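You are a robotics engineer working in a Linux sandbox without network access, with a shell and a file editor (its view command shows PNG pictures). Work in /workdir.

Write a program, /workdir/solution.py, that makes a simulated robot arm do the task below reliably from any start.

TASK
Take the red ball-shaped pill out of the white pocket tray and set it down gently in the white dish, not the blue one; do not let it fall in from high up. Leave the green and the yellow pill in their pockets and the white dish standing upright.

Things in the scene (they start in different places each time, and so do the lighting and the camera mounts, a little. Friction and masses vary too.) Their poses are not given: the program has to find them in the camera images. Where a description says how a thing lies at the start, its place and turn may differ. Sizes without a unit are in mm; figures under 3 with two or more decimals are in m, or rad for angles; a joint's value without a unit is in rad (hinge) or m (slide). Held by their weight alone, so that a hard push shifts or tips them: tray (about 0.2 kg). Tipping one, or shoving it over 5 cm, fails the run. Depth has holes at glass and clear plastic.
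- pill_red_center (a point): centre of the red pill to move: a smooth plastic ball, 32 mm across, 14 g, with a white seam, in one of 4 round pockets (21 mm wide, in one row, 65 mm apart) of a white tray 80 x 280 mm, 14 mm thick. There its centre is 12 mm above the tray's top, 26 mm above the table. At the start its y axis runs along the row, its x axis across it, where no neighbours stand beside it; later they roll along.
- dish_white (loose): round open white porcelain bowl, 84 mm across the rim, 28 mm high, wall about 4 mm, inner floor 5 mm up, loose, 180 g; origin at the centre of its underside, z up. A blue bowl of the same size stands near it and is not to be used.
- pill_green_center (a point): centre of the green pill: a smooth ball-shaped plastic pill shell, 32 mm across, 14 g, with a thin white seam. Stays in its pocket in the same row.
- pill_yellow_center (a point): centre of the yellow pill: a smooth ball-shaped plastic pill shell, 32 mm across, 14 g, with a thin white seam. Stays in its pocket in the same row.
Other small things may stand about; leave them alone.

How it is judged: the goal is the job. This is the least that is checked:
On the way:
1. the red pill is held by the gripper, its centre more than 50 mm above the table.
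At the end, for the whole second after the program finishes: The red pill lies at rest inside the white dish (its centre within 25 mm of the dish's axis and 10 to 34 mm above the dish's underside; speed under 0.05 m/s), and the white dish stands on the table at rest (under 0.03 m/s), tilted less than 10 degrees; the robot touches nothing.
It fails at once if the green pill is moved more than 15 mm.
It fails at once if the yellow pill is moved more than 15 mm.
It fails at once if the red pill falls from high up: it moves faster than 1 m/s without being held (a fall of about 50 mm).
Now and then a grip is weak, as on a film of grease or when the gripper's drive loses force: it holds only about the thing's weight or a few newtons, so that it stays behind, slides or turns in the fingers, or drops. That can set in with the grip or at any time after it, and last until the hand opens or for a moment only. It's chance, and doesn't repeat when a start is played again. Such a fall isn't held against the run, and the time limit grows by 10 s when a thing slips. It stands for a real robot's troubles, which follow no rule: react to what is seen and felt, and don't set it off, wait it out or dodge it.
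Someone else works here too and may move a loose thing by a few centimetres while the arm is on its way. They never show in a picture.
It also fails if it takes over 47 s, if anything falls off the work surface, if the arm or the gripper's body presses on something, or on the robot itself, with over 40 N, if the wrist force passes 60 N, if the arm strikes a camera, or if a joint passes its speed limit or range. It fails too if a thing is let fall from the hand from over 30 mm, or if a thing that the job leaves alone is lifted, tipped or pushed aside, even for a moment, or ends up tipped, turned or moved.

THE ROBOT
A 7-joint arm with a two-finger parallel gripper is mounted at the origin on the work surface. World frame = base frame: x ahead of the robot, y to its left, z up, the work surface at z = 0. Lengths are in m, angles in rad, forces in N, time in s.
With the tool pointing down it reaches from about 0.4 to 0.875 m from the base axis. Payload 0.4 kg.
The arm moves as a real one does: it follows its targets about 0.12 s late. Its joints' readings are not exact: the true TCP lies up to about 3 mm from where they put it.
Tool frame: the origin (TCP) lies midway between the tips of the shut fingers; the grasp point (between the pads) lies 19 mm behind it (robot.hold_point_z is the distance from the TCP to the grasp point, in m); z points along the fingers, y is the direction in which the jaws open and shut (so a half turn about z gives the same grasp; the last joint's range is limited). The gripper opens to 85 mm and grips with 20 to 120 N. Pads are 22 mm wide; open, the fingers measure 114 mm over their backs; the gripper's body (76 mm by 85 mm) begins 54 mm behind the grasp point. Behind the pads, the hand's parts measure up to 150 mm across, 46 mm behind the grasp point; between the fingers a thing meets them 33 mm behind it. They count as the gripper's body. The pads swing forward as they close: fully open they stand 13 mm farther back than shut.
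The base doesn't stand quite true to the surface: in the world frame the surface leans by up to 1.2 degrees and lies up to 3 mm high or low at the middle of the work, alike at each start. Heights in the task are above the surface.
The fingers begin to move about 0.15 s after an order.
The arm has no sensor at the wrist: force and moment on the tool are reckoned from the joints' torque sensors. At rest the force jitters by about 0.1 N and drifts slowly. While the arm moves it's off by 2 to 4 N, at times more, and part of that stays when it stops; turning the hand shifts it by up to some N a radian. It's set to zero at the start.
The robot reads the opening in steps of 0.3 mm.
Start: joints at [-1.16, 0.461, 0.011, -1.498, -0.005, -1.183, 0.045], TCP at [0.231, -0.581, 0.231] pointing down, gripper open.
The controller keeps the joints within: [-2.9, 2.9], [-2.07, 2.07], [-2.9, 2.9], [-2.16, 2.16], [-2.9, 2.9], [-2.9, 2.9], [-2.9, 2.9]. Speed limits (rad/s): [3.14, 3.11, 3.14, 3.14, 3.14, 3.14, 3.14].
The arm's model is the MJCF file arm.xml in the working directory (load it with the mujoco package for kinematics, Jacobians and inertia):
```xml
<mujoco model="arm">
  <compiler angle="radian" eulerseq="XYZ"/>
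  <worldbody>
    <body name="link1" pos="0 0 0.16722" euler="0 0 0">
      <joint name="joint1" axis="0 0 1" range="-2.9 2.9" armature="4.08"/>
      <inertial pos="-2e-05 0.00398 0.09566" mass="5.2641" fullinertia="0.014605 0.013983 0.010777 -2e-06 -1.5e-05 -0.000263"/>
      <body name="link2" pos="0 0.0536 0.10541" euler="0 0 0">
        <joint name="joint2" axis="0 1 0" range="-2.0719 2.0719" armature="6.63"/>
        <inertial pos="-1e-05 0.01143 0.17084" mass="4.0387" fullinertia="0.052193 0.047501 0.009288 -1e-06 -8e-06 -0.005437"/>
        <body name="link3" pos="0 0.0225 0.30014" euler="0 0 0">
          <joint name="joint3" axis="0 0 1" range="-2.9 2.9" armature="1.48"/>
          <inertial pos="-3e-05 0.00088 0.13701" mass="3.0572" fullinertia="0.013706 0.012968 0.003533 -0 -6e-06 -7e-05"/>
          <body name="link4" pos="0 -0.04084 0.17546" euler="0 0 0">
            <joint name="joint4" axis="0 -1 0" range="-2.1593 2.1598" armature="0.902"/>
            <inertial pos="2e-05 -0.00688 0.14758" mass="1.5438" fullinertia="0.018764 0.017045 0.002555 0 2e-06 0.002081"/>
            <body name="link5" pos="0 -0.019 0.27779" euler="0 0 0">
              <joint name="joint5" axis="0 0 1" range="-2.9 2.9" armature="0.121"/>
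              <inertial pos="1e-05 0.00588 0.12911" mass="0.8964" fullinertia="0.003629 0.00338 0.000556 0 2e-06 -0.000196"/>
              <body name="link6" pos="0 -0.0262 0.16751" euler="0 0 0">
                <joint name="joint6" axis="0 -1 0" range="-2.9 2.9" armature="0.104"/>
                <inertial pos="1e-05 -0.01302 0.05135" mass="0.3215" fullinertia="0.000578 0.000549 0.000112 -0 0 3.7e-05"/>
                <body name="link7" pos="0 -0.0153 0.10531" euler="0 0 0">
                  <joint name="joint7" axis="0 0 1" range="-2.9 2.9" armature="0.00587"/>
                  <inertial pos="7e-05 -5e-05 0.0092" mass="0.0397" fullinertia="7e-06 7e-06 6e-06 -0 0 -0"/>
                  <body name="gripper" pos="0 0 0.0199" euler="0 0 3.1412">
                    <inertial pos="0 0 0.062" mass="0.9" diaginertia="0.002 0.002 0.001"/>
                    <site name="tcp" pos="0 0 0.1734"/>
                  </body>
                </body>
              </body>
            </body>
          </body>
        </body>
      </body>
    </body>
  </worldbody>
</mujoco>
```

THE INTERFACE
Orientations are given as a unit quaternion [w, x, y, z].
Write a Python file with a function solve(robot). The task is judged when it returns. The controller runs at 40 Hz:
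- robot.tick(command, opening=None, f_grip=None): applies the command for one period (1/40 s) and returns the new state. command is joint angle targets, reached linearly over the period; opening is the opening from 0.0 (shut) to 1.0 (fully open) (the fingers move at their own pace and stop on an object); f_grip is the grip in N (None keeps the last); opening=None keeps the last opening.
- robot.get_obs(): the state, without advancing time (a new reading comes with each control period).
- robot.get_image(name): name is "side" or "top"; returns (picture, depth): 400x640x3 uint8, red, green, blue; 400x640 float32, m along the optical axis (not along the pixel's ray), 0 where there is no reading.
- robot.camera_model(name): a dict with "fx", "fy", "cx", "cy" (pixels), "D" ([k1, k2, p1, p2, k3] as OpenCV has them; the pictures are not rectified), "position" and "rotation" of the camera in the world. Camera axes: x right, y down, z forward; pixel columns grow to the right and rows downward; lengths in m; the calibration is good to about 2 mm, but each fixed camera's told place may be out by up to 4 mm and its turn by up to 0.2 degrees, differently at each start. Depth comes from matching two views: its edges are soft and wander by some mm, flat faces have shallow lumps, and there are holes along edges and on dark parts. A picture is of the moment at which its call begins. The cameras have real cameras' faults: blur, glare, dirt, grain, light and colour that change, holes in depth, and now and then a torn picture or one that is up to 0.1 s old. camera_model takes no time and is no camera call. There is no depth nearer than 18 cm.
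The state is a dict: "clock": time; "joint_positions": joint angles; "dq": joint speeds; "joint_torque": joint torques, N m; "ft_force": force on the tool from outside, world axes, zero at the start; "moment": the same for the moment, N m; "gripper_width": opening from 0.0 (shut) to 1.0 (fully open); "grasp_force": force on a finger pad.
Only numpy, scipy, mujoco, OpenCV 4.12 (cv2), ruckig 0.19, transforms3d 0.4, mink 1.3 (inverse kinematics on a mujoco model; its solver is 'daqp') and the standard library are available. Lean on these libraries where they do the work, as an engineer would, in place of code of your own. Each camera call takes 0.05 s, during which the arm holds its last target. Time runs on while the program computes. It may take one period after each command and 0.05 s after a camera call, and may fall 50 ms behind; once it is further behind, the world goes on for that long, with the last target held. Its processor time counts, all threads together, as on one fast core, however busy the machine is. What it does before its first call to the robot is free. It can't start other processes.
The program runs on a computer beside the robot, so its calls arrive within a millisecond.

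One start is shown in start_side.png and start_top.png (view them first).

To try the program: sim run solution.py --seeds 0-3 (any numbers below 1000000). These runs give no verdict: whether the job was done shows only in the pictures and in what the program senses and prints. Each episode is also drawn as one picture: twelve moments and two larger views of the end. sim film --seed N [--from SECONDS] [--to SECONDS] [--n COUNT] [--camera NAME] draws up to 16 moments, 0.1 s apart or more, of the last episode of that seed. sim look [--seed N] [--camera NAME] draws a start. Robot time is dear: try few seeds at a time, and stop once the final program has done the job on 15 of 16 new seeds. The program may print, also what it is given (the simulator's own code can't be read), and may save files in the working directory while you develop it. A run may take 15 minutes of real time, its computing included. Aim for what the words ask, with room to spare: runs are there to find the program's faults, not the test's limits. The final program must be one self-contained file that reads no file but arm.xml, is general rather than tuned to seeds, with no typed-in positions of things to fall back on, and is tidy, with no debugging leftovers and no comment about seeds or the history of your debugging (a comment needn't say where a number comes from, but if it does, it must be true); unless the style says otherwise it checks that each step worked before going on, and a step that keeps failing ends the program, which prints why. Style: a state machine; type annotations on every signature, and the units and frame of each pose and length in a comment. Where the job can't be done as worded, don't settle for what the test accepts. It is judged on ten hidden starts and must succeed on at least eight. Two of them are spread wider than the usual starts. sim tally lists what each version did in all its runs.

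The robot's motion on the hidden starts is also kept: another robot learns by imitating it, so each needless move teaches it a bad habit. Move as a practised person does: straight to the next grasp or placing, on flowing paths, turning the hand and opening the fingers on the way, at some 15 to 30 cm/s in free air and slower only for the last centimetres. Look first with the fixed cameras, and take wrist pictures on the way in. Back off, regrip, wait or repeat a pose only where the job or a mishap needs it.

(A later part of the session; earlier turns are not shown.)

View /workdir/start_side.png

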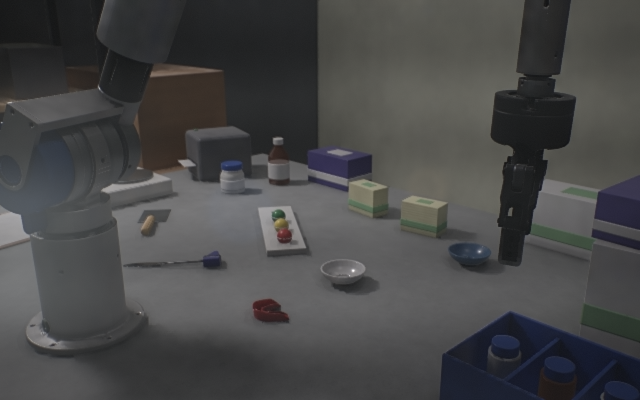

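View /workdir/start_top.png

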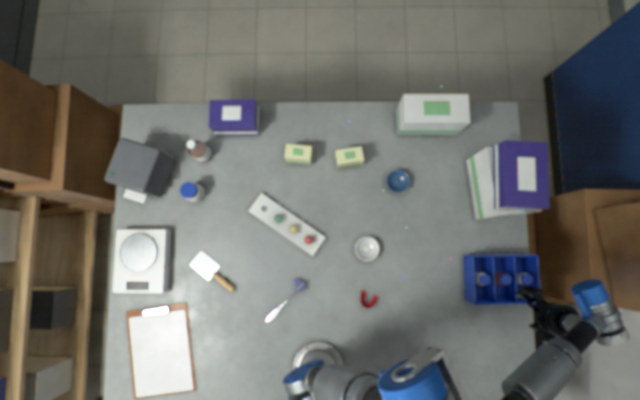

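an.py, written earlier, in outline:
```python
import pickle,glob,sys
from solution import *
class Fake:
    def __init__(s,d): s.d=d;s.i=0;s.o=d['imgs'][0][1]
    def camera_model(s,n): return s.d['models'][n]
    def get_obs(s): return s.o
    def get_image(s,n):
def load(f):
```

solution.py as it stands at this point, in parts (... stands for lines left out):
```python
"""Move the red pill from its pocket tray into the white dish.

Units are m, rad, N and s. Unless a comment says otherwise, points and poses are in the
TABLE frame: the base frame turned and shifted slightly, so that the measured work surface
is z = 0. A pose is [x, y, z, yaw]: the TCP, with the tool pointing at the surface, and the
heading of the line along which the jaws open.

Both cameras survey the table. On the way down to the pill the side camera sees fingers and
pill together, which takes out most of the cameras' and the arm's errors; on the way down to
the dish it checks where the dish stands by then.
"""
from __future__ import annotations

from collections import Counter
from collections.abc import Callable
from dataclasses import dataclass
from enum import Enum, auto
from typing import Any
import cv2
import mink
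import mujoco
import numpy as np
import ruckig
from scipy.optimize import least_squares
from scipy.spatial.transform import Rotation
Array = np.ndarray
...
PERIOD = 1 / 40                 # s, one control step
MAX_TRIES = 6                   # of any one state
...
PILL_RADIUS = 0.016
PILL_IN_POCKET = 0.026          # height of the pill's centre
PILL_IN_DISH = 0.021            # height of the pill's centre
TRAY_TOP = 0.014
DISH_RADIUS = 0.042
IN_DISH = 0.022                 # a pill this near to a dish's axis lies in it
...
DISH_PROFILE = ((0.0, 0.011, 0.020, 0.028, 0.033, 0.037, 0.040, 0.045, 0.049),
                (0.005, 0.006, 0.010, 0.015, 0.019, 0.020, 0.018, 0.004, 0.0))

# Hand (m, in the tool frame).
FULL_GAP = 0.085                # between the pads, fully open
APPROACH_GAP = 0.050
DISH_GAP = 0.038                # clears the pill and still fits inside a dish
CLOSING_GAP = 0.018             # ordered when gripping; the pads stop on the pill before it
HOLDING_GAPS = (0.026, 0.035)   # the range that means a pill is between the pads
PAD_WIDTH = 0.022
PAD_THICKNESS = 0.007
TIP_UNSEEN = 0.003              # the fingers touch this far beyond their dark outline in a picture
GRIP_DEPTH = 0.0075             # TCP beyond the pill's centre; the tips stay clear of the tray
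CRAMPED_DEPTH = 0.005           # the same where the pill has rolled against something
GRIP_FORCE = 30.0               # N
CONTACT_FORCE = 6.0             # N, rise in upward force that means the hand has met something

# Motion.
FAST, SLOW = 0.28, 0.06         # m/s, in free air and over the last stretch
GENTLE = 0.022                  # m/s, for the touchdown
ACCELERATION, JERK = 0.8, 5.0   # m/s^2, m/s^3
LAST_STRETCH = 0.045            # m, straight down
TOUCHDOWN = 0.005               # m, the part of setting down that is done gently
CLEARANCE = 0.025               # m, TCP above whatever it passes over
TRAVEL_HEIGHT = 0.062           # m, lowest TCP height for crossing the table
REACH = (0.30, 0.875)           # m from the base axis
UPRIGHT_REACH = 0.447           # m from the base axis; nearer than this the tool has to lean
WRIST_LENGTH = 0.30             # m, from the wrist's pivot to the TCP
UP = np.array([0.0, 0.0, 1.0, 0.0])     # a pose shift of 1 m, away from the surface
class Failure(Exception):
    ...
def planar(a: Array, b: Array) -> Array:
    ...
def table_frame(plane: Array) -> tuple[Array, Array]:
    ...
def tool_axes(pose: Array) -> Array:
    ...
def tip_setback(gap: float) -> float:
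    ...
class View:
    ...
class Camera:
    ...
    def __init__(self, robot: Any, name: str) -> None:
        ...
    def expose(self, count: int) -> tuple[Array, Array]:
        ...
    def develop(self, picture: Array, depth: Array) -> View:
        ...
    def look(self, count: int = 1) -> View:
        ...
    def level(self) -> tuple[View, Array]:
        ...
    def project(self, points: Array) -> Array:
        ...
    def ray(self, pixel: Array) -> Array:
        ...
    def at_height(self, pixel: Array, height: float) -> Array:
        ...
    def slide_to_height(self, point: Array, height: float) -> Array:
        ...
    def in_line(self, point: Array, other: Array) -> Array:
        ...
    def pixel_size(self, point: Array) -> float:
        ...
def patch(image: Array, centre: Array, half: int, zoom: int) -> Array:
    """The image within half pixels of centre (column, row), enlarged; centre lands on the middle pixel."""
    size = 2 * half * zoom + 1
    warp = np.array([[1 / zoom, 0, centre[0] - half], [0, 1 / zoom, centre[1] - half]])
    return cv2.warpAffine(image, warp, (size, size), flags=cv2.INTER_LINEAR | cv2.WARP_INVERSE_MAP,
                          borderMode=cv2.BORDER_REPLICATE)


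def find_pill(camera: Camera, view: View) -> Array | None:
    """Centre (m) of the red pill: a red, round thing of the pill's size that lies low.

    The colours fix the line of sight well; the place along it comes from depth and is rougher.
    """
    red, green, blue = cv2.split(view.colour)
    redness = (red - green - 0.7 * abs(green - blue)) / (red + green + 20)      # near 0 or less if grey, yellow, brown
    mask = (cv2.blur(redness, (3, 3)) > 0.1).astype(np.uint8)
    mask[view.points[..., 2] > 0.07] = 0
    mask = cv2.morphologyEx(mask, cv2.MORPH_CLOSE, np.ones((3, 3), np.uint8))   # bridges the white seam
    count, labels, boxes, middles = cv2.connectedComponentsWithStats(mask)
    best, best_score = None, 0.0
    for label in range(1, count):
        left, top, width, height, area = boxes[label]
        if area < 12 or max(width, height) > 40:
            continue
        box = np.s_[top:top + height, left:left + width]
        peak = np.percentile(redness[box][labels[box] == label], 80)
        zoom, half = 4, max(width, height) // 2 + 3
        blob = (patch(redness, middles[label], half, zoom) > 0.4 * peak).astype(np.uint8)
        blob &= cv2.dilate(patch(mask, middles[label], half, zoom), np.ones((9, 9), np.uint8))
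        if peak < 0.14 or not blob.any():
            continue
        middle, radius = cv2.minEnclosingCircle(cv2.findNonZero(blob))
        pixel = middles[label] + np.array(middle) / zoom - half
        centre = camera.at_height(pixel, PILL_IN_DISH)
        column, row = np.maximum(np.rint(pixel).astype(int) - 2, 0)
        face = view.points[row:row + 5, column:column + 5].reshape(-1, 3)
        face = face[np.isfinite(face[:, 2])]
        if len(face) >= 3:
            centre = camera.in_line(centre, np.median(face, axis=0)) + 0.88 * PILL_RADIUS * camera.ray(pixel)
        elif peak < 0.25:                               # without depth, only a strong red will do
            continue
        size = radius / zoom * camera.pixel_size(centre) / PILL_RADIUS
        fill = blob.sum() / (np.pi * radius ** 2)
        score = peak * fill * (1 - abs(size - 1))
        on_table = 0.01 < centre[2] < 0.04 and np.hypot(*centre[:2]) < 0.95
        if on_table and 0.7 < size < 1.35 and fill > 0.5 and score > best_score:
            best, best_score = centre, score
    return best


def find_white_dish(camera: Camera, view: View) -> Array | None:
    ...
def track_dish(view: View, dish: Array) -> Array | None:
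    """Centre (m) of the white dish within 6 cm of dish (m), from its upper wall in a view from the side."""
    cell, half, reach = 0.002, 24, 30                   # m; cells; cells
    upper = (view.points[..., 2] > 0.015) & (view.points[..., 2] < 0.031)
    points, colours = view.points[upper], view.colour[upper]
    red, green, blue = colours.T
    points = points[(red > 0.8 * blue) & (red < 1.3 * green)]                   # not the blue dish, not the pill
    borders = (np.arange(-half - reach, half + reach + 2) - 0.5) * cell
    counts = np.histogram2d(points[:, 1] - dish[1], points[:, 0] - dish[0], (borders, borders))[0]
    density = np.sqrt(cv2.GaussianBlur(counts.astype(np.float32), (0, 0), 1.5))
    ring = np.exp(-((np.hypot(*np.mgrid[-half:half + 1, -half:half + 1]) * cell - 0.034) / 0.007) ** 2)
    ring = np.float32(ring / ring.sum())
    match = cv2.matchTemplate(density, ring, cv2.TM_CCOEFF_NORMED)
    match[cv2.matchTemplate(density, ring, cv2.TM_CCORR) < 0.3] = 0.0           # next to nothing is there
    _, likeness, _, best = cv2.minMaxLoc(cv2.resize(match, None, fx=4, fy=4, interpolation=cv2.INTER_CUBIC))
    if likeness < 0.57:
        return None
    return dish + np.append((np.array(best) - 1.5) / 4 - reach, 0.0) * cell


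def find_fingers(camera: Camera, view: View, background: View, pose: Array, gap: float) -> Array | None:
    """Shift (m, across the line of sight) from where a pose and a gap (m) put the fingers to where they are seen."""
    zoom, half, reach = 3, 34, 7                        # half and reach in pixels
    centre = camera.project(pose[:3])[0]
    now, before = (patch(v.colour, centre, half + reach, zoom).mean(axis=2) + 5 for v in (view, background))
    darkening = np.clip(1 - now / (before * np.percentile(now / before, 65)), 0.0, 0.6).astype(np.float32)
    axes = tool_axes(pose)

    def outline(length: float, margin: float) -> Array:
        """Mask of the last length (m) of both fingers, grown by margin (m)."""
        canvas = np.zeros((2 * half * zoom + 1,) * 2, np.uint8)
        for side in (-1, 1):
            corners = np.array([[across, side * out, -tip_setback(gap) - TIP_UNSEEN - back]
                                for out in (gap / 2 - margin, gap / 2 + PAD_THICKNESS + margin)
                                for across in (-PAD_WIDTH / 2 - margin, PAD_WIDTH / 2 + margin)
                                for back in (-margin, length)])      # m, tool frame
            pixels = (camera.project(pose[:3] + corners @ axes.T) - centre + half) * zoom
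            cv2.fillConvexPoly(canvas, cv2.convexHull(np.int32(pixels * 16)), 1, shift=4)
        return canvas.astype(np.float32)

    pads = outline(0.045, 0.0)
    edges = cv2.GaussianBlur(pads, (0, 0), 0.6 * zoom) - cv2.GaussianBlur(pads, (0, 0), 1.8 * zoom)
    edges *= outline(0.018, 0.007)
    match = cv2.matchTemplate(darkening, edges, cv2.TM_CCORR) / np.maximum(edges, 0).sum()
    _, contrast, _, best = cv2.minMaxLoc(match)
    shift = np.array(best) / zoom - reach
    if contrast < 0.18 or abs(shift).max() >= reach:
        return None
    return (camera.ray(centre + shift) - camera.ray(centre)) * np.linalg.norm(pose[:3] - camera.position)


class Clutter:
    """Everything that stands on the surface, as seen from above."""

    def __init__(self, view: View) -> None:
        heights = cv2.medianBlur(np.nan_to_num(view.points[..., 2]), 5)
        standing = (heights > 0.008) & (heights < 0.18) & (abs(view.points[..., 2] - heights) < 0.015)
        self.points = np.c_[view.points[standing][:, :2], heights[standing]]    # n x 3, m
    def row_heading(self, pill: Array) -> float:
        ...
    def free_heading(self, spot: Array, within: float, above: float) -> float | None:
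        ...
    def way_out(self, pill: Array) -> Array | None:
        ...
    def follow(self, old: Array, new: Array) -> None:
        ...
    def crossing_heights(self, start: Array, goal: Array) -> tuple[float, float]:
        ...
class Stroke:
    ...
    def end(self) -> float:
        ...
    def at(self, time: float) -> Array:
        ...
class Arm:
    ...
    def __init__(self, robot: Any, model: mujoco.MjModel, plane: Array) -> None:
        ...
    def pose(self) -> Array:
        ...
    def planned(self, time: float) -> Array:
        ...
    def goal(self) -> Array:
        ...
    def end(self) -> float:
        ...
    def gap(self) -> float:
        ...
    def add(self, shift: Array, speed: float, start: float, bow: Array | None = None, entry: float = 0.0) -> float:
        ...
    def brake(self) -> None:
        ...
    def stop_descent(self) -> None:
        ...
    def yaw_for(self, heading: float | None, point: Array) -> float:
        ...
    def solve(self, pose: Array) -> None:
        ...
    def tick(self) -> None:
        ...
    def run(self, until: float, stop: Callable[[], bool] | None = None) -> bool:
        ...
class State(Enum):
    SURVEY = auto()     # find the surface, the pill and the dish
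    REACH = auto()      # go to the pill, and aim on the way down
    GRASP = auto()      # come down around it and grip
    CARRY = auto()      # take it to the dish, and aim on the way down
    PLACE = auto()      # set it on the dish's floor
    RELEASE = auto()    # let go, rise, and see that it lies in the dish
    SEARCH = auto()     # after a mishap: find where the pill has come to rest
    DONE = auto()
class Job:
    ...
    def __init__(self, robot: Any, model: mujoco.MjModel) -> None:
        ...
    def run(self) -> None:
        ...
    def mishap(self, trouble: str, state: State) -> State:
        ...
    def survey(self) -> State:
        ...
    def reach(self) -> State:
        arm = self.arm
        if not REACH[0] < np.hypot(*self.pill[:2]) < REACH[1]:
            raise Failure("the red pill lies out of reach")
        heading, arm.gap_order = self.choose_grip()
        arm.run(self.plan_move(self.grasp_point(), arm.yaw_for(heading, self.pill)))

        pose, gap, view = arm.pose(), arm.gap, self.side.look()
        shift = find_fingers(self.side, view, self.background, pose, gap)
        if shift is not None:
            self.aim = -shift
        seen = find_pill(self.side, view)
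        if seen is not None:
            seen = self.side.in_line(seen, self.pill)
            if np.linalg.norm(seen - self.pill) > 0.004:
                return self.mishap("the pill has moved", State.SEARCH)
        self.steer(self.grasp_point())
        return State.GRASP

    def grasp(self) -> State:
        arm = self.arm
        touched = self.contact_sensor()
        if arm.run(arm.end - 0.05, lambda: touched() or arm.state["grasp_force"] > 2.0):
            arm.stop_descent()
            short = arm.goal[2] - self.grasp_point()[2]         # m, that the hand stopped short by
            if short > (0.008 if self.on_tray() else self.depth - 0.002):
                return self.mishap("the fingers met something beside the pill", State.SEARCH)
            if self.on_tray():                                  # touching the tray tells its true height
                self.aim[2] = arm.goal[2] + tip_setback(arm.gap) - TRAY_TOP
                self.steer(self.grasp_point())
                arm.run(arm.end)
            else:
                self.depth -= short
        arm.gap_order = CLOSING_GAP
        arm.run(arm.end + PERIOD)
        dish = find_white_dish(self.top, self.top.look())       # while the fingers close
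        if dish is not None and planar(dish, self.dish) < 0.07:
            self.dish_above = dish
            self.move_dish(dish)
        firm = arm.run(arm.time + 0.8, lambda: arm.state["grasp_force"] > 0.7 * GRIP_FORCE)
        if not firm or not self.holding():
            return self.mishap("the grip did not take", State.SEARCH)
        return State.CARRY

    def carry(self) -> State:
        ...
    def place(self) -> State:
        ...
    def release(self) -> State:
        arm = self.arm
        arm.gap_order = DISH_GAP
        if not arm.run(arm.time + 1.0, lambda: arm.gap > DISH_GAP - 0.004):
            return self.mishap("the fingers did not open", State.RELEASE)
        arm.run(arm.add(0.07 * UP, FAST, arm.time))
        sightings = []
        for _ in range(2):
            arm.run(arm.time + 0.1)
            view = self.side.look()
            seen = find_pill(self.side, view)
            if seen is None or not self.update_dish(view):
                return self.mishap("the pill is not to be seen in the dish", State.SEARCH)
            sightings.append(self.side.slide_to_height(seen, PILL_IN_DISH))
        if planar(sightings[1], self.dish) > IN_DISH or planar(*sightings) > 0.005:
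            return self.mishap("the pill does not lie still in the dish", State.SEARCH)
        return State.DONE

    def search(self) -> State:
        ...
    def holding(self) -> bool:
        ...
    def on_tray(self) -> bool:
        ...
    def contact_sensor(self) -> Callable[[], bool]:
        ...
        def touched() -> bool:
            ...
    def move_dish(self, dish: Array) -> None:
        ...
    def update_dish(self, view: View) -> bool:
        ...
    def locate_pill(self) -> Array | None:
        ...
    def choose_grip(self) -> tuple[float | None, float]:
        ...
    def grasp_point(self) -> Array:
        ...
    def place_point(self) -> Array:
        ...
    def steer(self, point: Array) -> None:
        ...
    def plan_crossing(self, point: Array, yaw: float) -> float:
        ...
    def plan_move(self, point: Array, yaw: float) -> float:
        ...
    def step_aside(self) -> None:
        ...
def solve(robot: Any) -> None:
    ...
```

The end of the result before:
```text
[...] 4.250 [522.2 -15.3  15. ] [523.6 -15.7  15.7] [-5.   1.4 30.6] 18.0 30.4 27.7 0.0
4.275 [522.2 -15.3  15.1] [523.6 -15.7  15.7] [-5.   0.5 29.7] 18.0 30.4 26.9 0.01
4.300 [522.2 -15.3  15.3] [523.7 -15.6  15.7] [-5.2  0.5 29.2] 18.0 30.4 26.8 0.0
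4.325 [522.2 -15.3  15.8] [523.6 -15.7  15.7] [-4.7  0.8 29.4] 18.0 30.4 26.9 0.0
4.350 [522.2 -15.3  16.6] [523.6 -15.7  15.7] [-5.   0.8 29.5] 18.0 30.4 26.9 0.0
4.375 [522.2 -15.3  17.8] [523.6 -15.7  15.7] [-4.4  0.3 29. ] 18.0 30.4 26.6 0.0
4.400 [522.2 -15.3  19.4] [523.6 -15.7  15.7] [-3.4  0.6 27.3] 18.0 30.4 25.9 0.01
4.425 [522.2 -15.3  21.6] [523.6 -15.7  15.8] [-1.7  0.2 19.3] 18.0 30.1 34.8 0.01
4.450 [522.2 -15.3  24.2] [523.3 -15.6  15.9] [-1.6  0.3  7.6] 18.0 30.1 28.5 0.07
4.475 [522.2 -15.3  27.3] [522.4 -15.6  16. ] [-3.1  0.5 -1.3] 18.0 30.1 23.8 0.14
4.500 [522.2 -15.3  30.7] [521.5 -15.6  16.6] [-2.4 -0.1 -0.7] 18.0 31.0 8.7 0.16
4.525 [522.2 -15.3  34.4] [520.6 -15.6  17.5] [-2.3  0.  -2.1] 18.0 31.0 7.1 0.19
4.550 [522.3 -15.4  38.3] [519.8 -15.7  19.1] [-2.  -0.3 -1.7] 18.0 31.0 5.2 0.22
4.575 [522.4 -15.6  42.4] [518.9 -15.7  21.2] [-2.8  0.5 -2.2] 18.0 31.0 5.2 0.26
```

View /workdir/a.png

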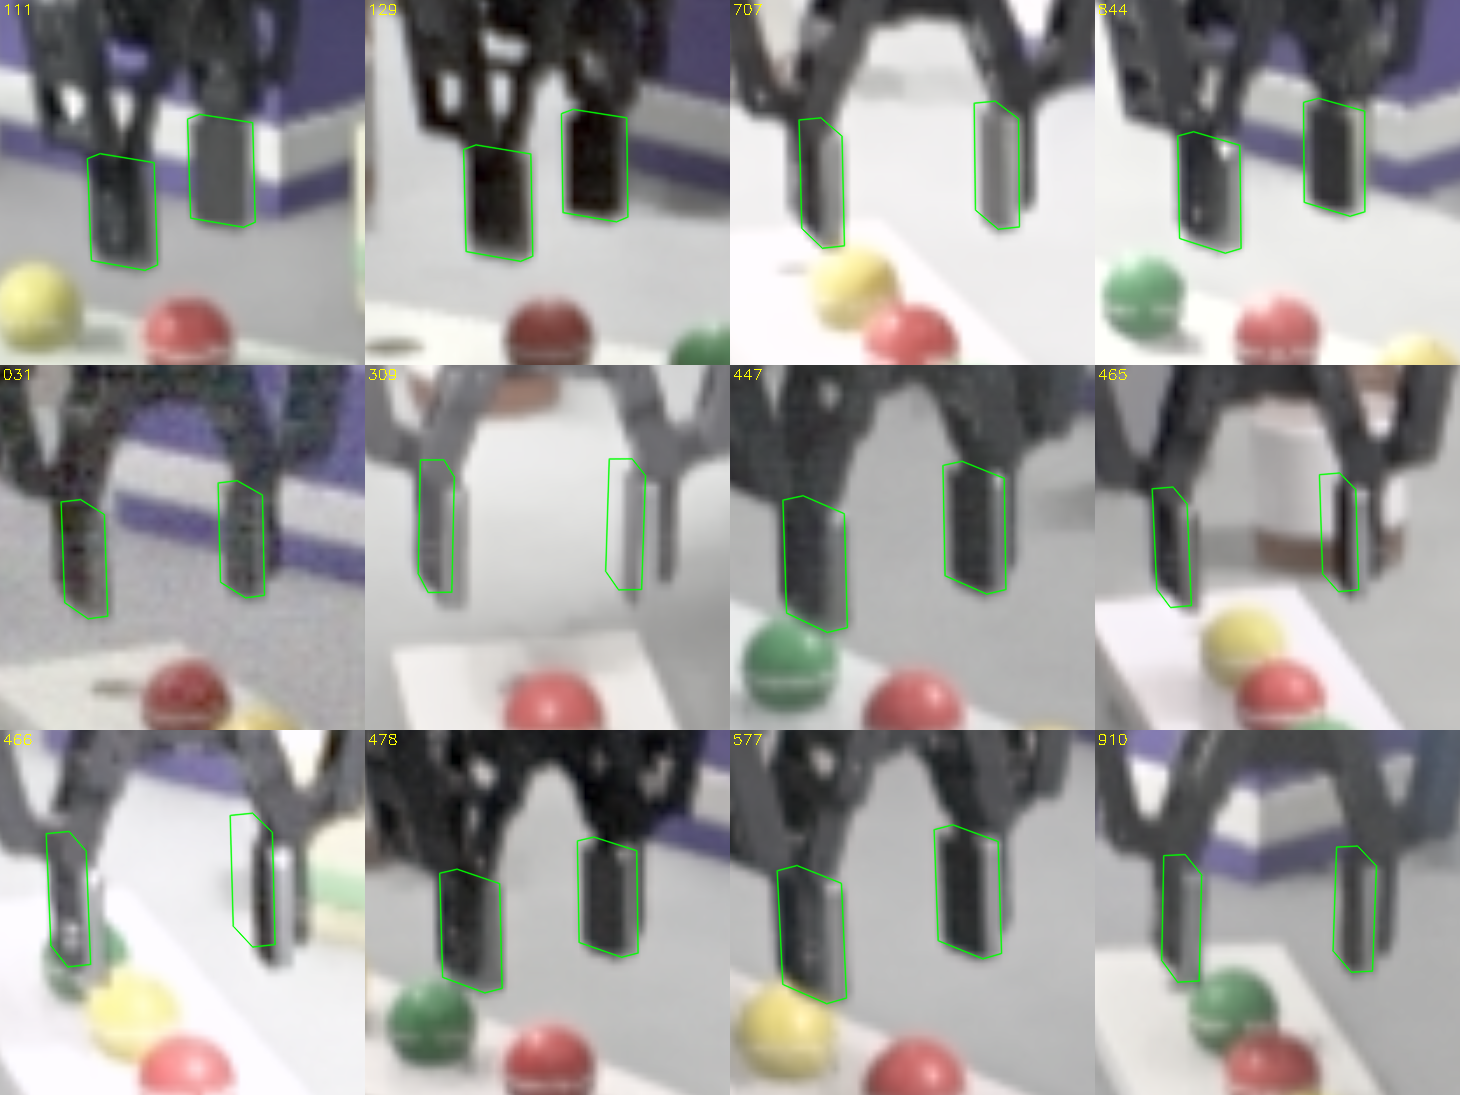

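```bash
cd /workdir; cat > t11.py <<'E'
from an import *
c=[]
def draw(j,im,px,p,z,half):
    ax=tool_axes(p);t=np.linspace(0,2*np.pi,40)
    for k in (.1734,.125):
        C=np.c_[.038*np.cos(t),.038*np.sin(t),t*0-k]@ax.T+p[:3]
        for q in (j.side.project(C)-px+half)*z: cv2.circle(im,tuple(q.round().astype(int)),1,(0,255,0),-1)
for i,f in enumerate(sorted(glob.glob('data/v1_*'))+sorted(glob.glob('data/v2_*'))):
    d,r,j=load(f);a=j.arm
    if i<3:
        p=a.pose();px=j.side.project(p[:3]+[0,0,.125])[0];im=np.clip(patch(j.background.colour,px,90,2),0,255)[:,:,::-1];im=(255*(im/im.max())**.6).astype('u1').copy();draw(j,im,px,p,2,90);c.append(im)
    v=j.side.look();a.state=r.o;p=a.pose()
    px=j.side.project(p[:3]+[0,0,.125])[0];im=np.clip(patch(v.colour,px,45,4),0,255)[:,:,::-1];im=(255*(im/im.max())**.6).astype('u1').copy()
    draw(j,im,px,p,4,45);cv2.putText(im,f[-7:-4],(2,14),0,.5,(0,255,255));c.append(im)
cv2.imwrite('a.png',np.vstack([np.hstack(c[i:i+5]) for i in(0,5,10)]))
E
python t11.py
```

View /workdir/a.png

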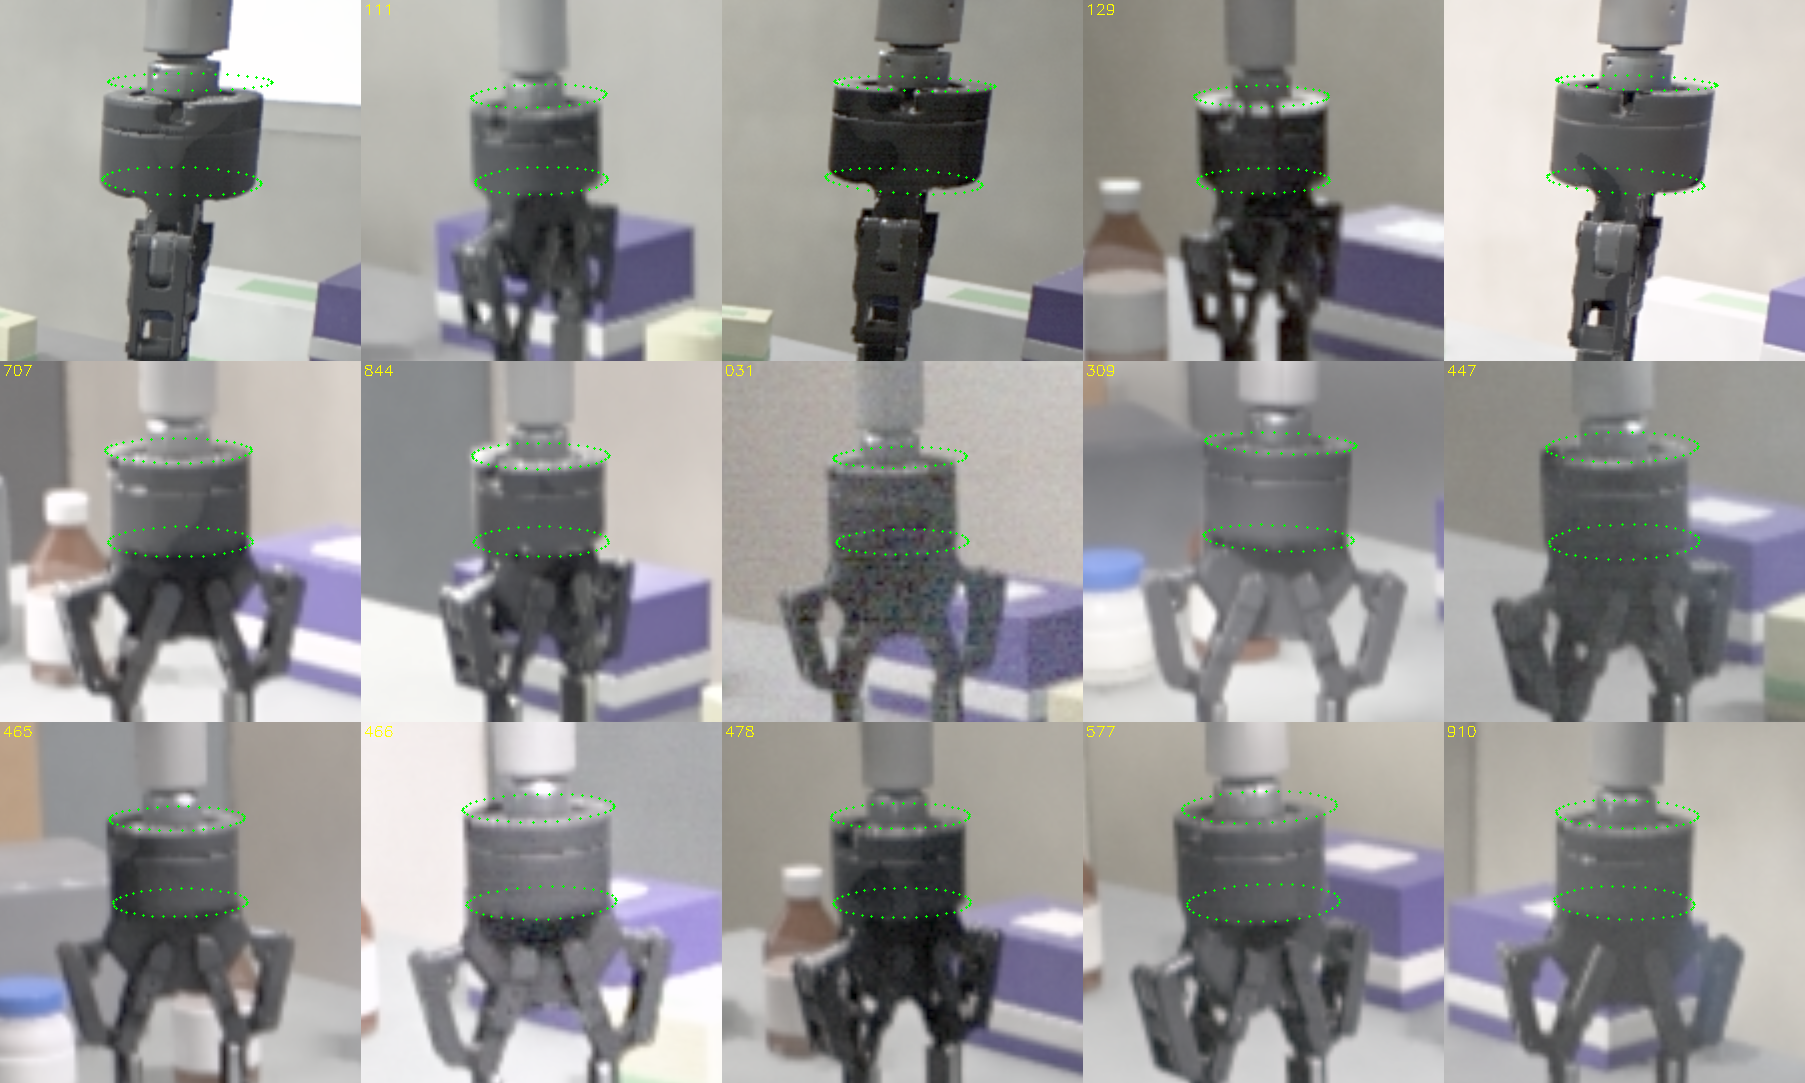

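```bash
cd /workdir; cat > t12.py <<'E'
from an import *
import time
np.set_printoptions(suppress=True,precision=1,linewidth=170)
zoom,half,reach=2,60,7
D=[]
for f in sorted(glob.glob('data/v1_*'))+sorted(glob.glob('data/v2_*')):
    d,r,j=load(f);a=j.arm;v=j.side.look();a.state=r.o;p=a.pose();ax=tool_axes(p);cam=j.side
    mid=p[:3]-.085*ax[:,2];centre=cam.project(mid)[0]
    now,before=(patch(x.colour,centre,half+reach,zoom)+8 for x in(v,j.background))
    before*=np.median(now/before,axis=(0,1))
    ch=np.minimum(cv2.transform(abs(now-before)/np.maximum(now,before),np.full((1,3),1/3)),.5)
    D.append((f[-7:-4],cam,p,ax,mid,centre,ch,v))
cv2.imwrite('c.png',np.vstack([np.hstack([x[6]*500 for x in D[i:i+6]]) for i in(0,6)]))
bars=np.array([[28.5,3,28.5,41,7,22],[35,10,35,50,6,15],[33,48,50,58,12,27],[49,58,57,108,11,27],[32,50,9,108,11,39],[30,116,57,106,12,20],[0,80,0,125,60,36.]])
rounds=np.array([[37,124,171],[19,171,260.]])
T=np.linspace(0,2*np.pi,16,endpoint=False)
def parts(bars,rounds):
    out=[]
    for o0,b0,o1,b1,t,w in bars:
        n=np.array([b1-b0,o0-o1]);n=n/np.linalg.norm(n)*t/2
        for s in(-1,1): out.append([[x,s*(o+k*n[0]),-(b+k*n[1])] for o,b in((o0,b0),(o1,b1)) for k in(-1,1) for x in(-w/2,w/2)])
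    for r,b0,b1 in rounds: out.append([[r*np.cos(t),r*np.sin(t),-b] for t in T for b in(b0,b1)])
    return [np.array(x)/1e3 for x in out]
def fit(x,P,draw=False):
    name,cam,p,ax,mid,centre,ch,v=x;S=2
    cv=np.zeros(((2*half*zoom+1)*S,)*2,'u1');px=(cam.project(np.vstack(P)@ax.T+p[:3])-centre+half)*zoom*S+(S-1)/2;i=0
    for q in P: cv2.fillConvexPoly(cv,cv2.convexHull(np.int32(px[i:i+len(q)]*16)),255,shift=4);i+=len(q)
    m=cv2.resize(cv,None,fx=1/S,fy=1/S,interpolation=cv2.INTER_AREA).astype('f4')/255
    e=cv2.GaussianBlur(m,(0,0),.6*zoom)-cv2.GaussianBlur(m,(0,0),1.8*zoom)
    M=cv2.matchTemplate(ch,e,cv2.TM_CCORR);M=cv2.resize(M,None,fx=4,fy=4,interpolation=cv2.INTER_CUBIC);_,c,_,b=cv2.minMaxLoc(M)
    sh=(np.array(b)-1.5)/4/zoom-reach
    if draw:
        im=np.clip(patch(v.colour,centre+sh,half,4),0,255)[:,:,::-1];im=(255*(im/im.max())**.6).astype('u1').copy()
        cv2.drawContours(im,cv2.findContours(cv,cv2.RETR_LIST,cv2.CHAIN_APPROX_NONE)[0],-1,(0,255,0));return sh,c/np.maximum(e,0).sum(),im[:,90:-90]
    return c/np.linalg.norm(e)
x=np.r_[bars.ravel(),rounds.ravel()]
def un(x): return parts(x[:42].reshape(-1,6),x[42:].reshape(-1,3))
def sc(x): P=un(x);return sum(fit(d,P) for d in D)
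free=[i for i in range(len(x)) if i not in(0,2,5,36,38,47,1)]
best=sc(x);t0=time.time()
for step in(3,2,2,1,1,1):
    for i in free:
        for s in(step,-step):
            ok=False
            while True:
                y=x.copy();y[i]+=s;v=sc(y)
                if v>best+.004: x,best,ok=y,v,True
                else: break
            if ok:break
    print(best,time.time()-t0,flush=True)
print(x[:42].reshape(-1,6),x[42:].reshape(-1,3));np.save('hand.npy',x)
lat={'707':3.8,'309':-.6,'465':1.6,'910':1.8,'466':4.4,'447':-.5,'478':.2,'577':-.5};ver={'707':2.3,'111':5.85,'844':.1,'466':2.4};c=[]
for d in D:
    sh,k,im=fit(d,un(x),True);c.append(im);print(d[0],sh*d[1].pixel_size(d[4])*1e3,'contrast %.2f'%k,lat.get(d[0]),ver.get(d[0]))
cv2.imwrite('a.png',np.vstack([np.hstack(c[i:i+6]) for i in(0,6)]))
E
python t12.py 2>&1 | grep -v WARN
```

View /workdir/a.png

```text
160.5154 3.518641471862793
162.99246 6.096221685409546
163.25739 8.47385549545288
165.15797 11.153891801834106
166.01083 13.760743856430054
166.1969 16.17619252204895
[[ 28.5   3.   28.5  40.    5.   22. ]
 [ 35.   11.   36.   50.    5.   14. ]
 [ 28.   45.   55.   56.    8.   23. ]
 [ 52.   58.   61.  104.   11.   24. ]
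 [ 32.   52.    9.  110.    9.   31. ]
 [-19.  117.   52.  100.   10.   20. ]
 [  0.   76.    0.  127.   57.   32. ]] [[ 37. 127. 173.]
 [ 18. 174. 260.]]
111 [-2.5  5. ] contrast 0.35 None 5.85
129 [0.1 1.9] contrast 0.38 None None
707 [0.4 1.5] contrast 0.33 3.8 2.3
844 [-1.  -1.3] contrast 0.32 None 0.1
031 [-5.1  3.9] contrast 0.33 None None
309 [-1.7  0.4] contrast 0.25 -0.6 None
447 [-4.2  2.4] contrast 0.32 -0.5 None
465 [-3.   2.2] contrast 0.32 1.6 None
466 [-0.6  2.4] contrast 0.31 4.4 2.4
478 [-1.5  3.5] contrast 0.36 0.2 None
577 [-5.7  2.4] contrast 0.25 -0.5 None
910 [-1.2  4.8] contrast 0.29 1.8 None
```

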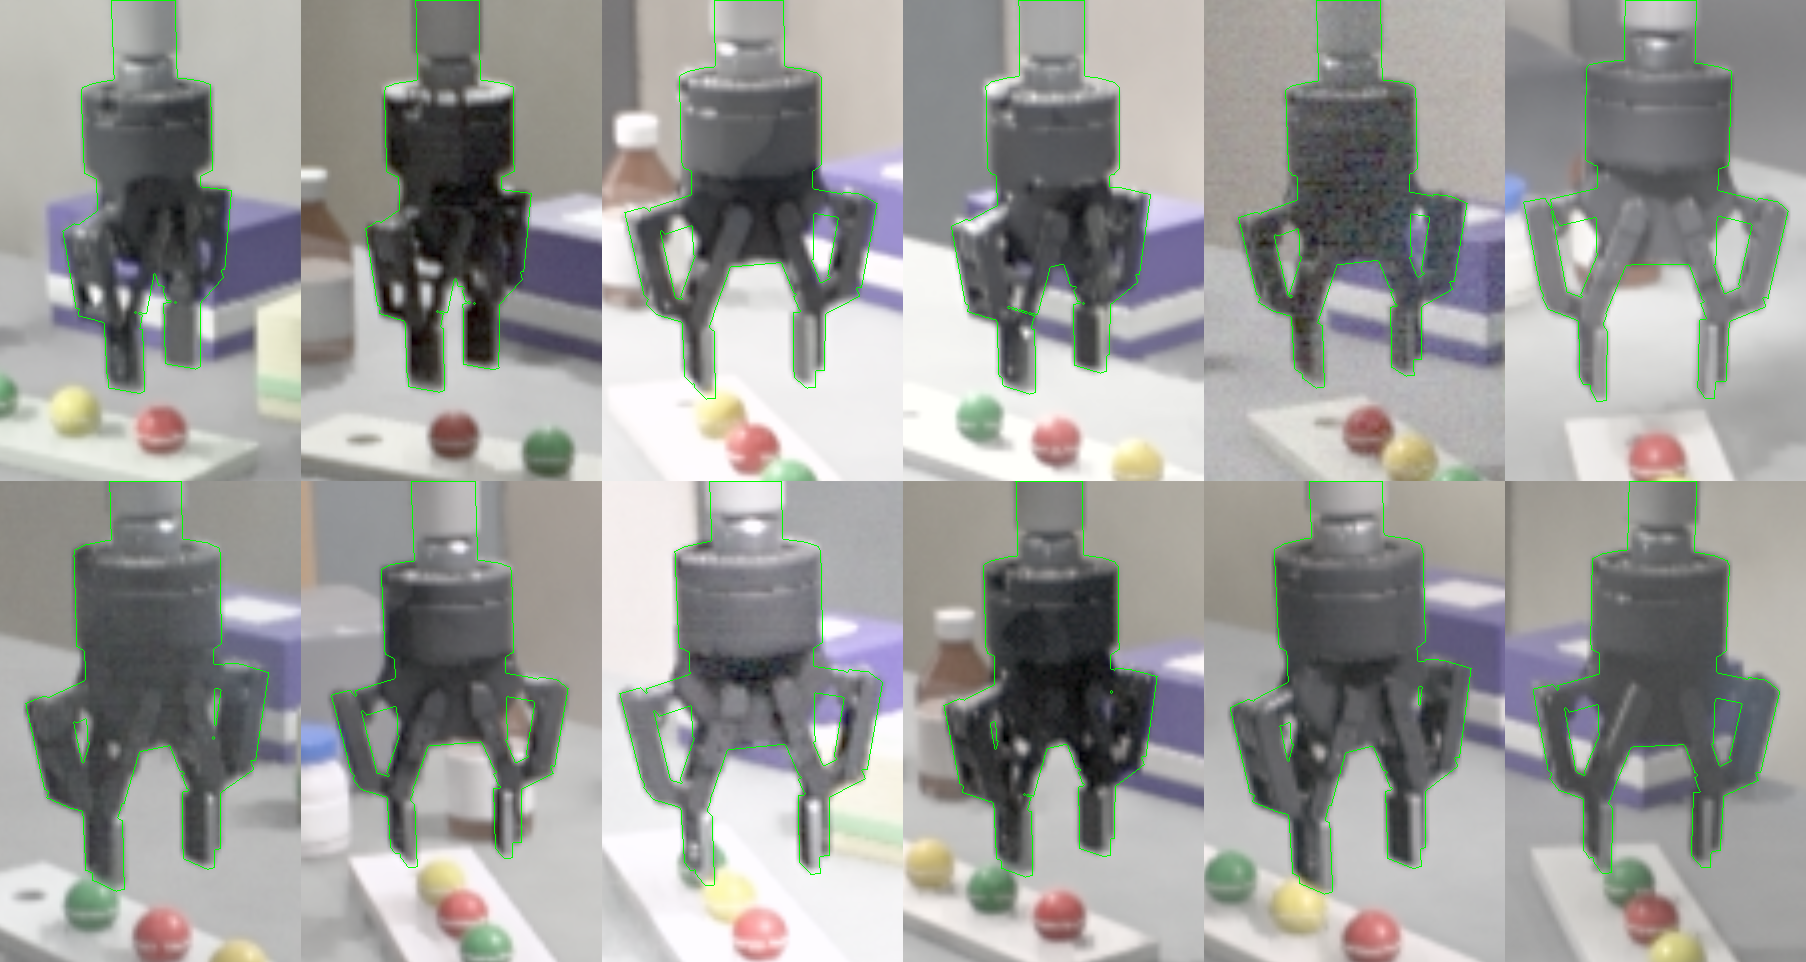

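```bash
cd /workdir; python - <<'E'
s=open('t12.py').read()
s=s[:s.index('x=np.r_[bars')]
s+='''
x=np.load('hand.npy');B=x[:42].reshape(-1,6);R=x[42:].reshape(-1,3)
def mk(name,cam,v,bg,p):
    ax=tool_axes(p);mid=p[:3]-.085*ax[:,2];centre=cam.project(mid)[0]
    now,before=(patch(x.colour,centre,half+reach,zoom)+8 for x in(v,bg));before*=np.median(now/before,axis=(0,1))
    return (name,cam,p,ax,mid,centre,np.minimum(cv2.transform(abs(now-before)/np.maximum(now,before),np.full((1,3),1/3)),.5),v)
def atgap(gap):
    b=B.copy();d=(gap-.05)/2*1e3;u=(tip_setback(gap)-tip_setback(.05))*1e3
    b[:3,[0,2]]+=d;b[:3,[1,3]]+=u;b[3,0]+=d;b[3,1]+=u;b[4,0]+=d;b[4,1]+=u;b[3,2]+=.15*d;b[3,3]+=.55*d;b[5,3]+=.55*d;return b
c=[]
for f in sorted(glob.glob('data/v1_*'))+sorted(glob.glob('data/v2_*')):
    d,r,j=load(f);a=j.arm;print(f[-7:-4],end=' ')
    for k in range(5):
        if k==1: j.top.look();continue
        v=j.side.look();a.state=r.o;X=mk('',j.side,v,j.background,a.pose());sh,kk,im=fit(X,parts(atgap(a.gap),R),True);print(sh*j.side.pixel_size(X[4])*1e3,'%.2f'%kk,end='   ')
        if k==2:c.append(im)
    print()
cv2.imwrite('a.png',np.vstack([np.hstack(c[i:i+6]) for i in(0,6)]))
'''
open('t13.py','w').write(s)
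E
python t13.py 2>&1 | grep -v WARN
```

View /workdir/a.png

```text
111 [-2.5  5. ] 0.35   [-2.9  5.8] 0.36   [-2.4  5.1] 0.38   [-2.4  5.3] 0.39   
129 [0.1 1.9] 0.38   [-0.1  1.3] 0.35   [-0.1  0.8] 0.38   [0.4 0.6] 0.38   
707 [0.4 1.5] 0.33   [0.1 2.1] 0.30   [0.3 2.1] 0.36   [0.3 2.1] 0.36   
844 [-1.  -1.3] 0.32   [-1.7 -0.1] 0.31   [-1.7 -0.4] 0.35   [-1.7 -0.1] 0.35   
031 [-5.1  3.9] 0.33   [-4.5  3.4] 0.32   [-4.2  3.6] 0.35   [-4.2  3.6] 0.35   
309 [-1.7  0.4] 0.25   [-0.8  0.1] 0.20   [-1.1 -0.1] 0.23   [-0.8 -0.4] 0.22   
447 [-4.2  2.4] 0.32   [-4.5  2.7] 0.30   [-4.5  2.7] 0.33   [-4.5  2.7] 0.34   
465 [-3.   2.2] 0.32   [-3.2  3.4] 0.32   [-3.1  3.4] 0.36   [-3.1  3.4] 0.36   
466 [-0.6  2.4] 0.31   [-0.4  2.7] 0.28   [-0.4  2.7] 0.31   [-0.4  2.7] 0.31   
478 [-1.5  3.5] 0.36   [-2.2  3.4] 0.33   [-2.2  3.4] 0.36   [-2.   3.4] 0.36   
577 [-5.7  2.4] 0.25   [-5.8  2.3] 0.26   [-5.7  3.3] 0.29   [-5.7  2.6] 0.31   
910 [-1.2  4.8] 0.29   [-1.3  4.3] 0.31   [-1.1  4.5] 0.32   [-1.1  4.5] 0.36
```

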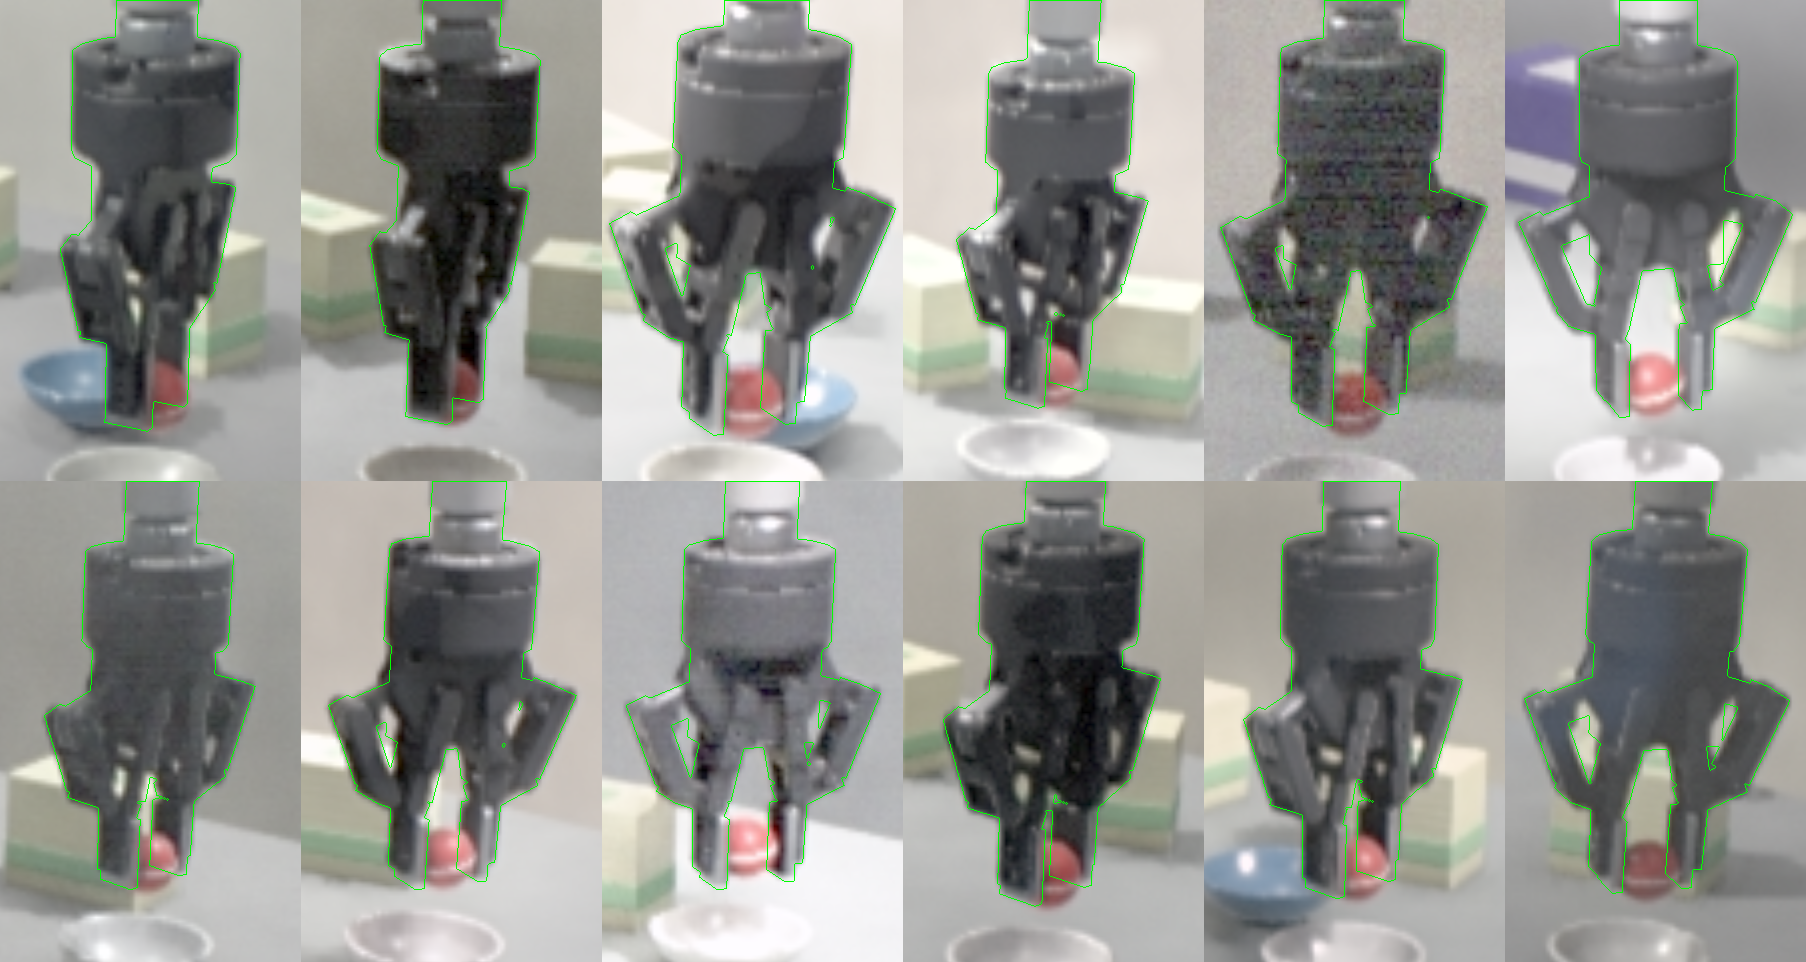

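```bash
cd /workdir; python - <<'E'
s=open('solution.py').read()
def rep(a,b):
    global s
    assert s.count(a)==1,(s.count(a),a)
    s=s.replace(a,b)
def between(a,b,new):
    global s
    i=s.index(a);j=s.index(b,i);s=s[:i]+new+s[j:]
between('PAD_WIDTH =','GRIP_DEPTH =','')
rep('''
# Motion.
''','''
# The hand's rough shape at APPROACH_GAP (mm, tool frame), fitted to pictures of it and to touches on the tray.
# Bars, one on each side: (out along the jaws, back from the TCP) of both ends, thickness, width.
HAND_BARS = ((28.5, 4, 28.5, 41, 5, 22), (35, 12, 36, 51, 5, 14), (28, 46, 55, 57, 8, 23),
             (52, 59, 61, 105, 11, 24), (32, 53, 9, 111, 9, 31), (0, 112, 52, 101, 10, 20),
             (0, 77, 0, 128, 57, 32))
HAND_CYLINDERS = ((37, 128, 174), (18, 174, 260))       # radius, and back from the TCP of both ends

# Motion.
''')
between('def find_fingers','class Clutter','''def hand_parts() -> list[Array]:
    """Corners (n x 3, m, tool frame) of each convex part of the hand."""
    parts = []
    for *ends, thickness, width in HAND_BARS:
        first, second = np.reshape(ends, (2, 2))
        normal = (second - first)[::-1] * [1, -1] * thickness / 2 / np.linalg.norm(second - first)
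        section = (first - normal, first + normal, second - normal, second + normal)
        parts += [[(x, side * out, -back) for out, back in section for x in (-width / 2, width / 2)]
                  for side in (-1, 1)]
    for radius, *backs in HAND_CYLINDERS:
        parts.append([(radius * np.cos(a), radius * np.sin(a), -back)
                      for a in np.arange(16) * np.pi / 8 for back in backs])
    return [np.array(part) / 1000 for part in parts]


def find_hand(camera: Camera, view: View, background: View, pose: Array) -> Array | None:
    """Shift (m, across the line of sight) from where a pose puts the hand to where its outline is seen."""
    zoom, half, reach = 2, 60, 8                        # half and reach in pixels
    axes = tool_axes(pose)
    middle = pose[:3] - 0.085 * axes[:, 2]
    centre = camera.project(middle)[0]
    now, before = (patch(v.colour, centre, half + reach, zoom) + 8 for v in (view, background))
    before *= np.median((now / before)[::4, ::4], axis=(0, 1))                  # the light may have changed
    change = np.minimum((abs(now - before) / np.maximum(now, before)).mean(axis=2), 0.5)

    canvas = np.zeros((2 * (2 * half * zoom + 1),) * 2, np.uint8)               # drawn at twice the size
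    for corners in hand_parts():
        pixels = (camera.project(pose[:3] + corners @ axes.T) - centre + half) * zoom * 2 + 0.5
        cv2.fillConvexPoly(canvas, cv2.convexHull(np.int32(pixels * 16)), 255, shift=4)
    outline = cv2.resize(canvas, None, fx=0.5, fy=0.5, interpolation=cv2.INTER_AREA).astype(np.float32)
    edges = cv2.GaussianBlur(outline, (0, 0), 0.6 * zoom) - cv2.GaussianBlur(outline, (0, 0), 1.8 * zoom)
    contrast, best = peak_of(cv2.matchTemplate(change, edges / np.maximum(edges, 0).sum(), cv2.TM_CCORR))
    shift = best / zoom - reach
    if contrast < 0.13 or abs(shift).max() > reach - 0.5:
        return None
    return (camera.ray(centre + shift) - camera.ray(centre)) * np.linalg.norm(middle - camera.position)


''')
rep('''def find_pill(''','''def peak_of(scores: Array) -> tuple[float, Array]:
    """The highest score in a map, and its place (column, row) to a quarter of a cell."""
    _, score, _, place = cv2.minMaxLoc(cv2.resize(scores, None, fx=4, fy=4, interpolation=cv2.INTER_CUBIC))
    return score, (np.array(place) - 1.5) / 4


def find_pill(''')
rep('''    _, likeness, _, best = cv2.minMaxLoc(cv2.resize(match, None, fx=4, fy=4, interpolation=cv2.INTER_CUBIC))
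''','''    likeness, best = peak_of(match)
''')
rep("np.append((np.array(best) - 1.5) / 4 - reach, 0.0)","np.append(best - reach, 0.0)")
rep('''        pose, gap, view = arm.pose(), arm.gap, self.side.look()
        shift = find_fingers(self.side, view, self.background, pose, gap)
        if shift is not None:
            self.aim = -shift
''','''        pose, view = arm.pose(), self.side.look()
        if abs(arm.gap - APPROACH_GAP) < 0.002:
            shift = find_hand(self.side, view, self.background, pose)
            if shift is not None:
                self.aim = -shift
''')
rep('''        dish = find_white_dish(self.top, self.top.look())       # while the fingers close
''','''        unloaded = arm.state["ft_force"][2]
        dish = find_white_dish(self.top, self.top.look())       # while the fingers close
''')
rep('''            return self.mishap("the grip did not take", State.SEARCH)
''','''            return self.mishap("the grip did not take", State.SEARCH)
        if self.on_tray() and arm.state["ft_force"][2] - unloaded > 2 * CONTACT_FORCE:
            self.aim[2] = arm.pose()[2] - TRAY_TOP              # the closing pads swung down onto the tray
''')
rep('''            sightings.append(self.side.slide_to_height(seen, PILL_IN_DISH))
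        if planar(sightings[1], self.dish) > IN_DISH or planar(*sightings) > 0.005:
''','''            sightings.append(self.side.slide_to_height(seen, PILL_IN_DISH))
        rolled = np.linalg.norm(self.side.in_line(*sightings) - sightings[1])
        if planar(sightings[1], self.dish) > IN_DISH or rolled > 0.003:
''')
rep("the side camera sees fingers and\npill together","the side camera sees hand and\npill together")
open('solution.py','w').write(s)
E
cat > t14.py <<'E'
from an import *
import time
np.set_printoptions(suppress=True,precision=1,linewidth=170)
for f in sorted(glob.glob('data/v1_*'))+sorted(glob.glob('data/v2_*')):
    d,r,j=load(f);t=time.process_time();v=j.side.look();j.arm.state=r.o;s=find_hand(j.side,v,j.background,j.arm.pose());p=find_pill(j.side,v);t=time.process_time()-t
    S=[j.side.slide_to_height(find_pill(j.side,j.side.develop(x[0].astype('f4'),np.where(x[1]>0,x[1],np.nan))),.021) for n,o,x in d['imgs'][7:9]]
    print(f[-7:-4],-s*1e3,'pill',np.linalg.norm(j.side.in_line(p,j.pill)-j.pill).round(4),'rolled',np.linalg.norm(j.side.in_line(*S)-S[1]).round(4),'%.3f'%t)
E
python t14.py
```

```text
111 [ 2.8 -1.   5.6] pill 0.0001 rolled 0.0023 0.020
129 [0.3 0.5 2.7] pill 0.0002 rolled 0.0012 0.018
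707 [0.1 0.7 2.5] pill 0.001 rolled 0.0019 0.017
844 [ 0.6 -0.8 -0.4] pill 0.0003 rolled 0.0016 0.018
031 [ 4.3 -2.6  4.8] pill 0.0004 rolled 0.001 0.017
309 [ 1.6 -0.8  1.3] pill 0.0003 rolled 0.0016 0.021
447 [ 3.7 -2.3  3.2] pill 0.0001 rolled 0.0005 0.022
465 [ 2.9 -1.4  2.9] pill 0.0006 rolled 0.0024 0.017
466 [1.1 0.1 3.3] pill 0.0003 rolled 0.0023 0.029
478 [ 1.9 -0.4  3.9] pill 0.0002 rolled 0.0006 0.018
577 [ 4.8 -3.4  3.1] pill 0.0001 rolled 0.0004 0.019
910 [1.8 0.3 5.7] pill 0.0003 rolled 0.0002 0.015
```

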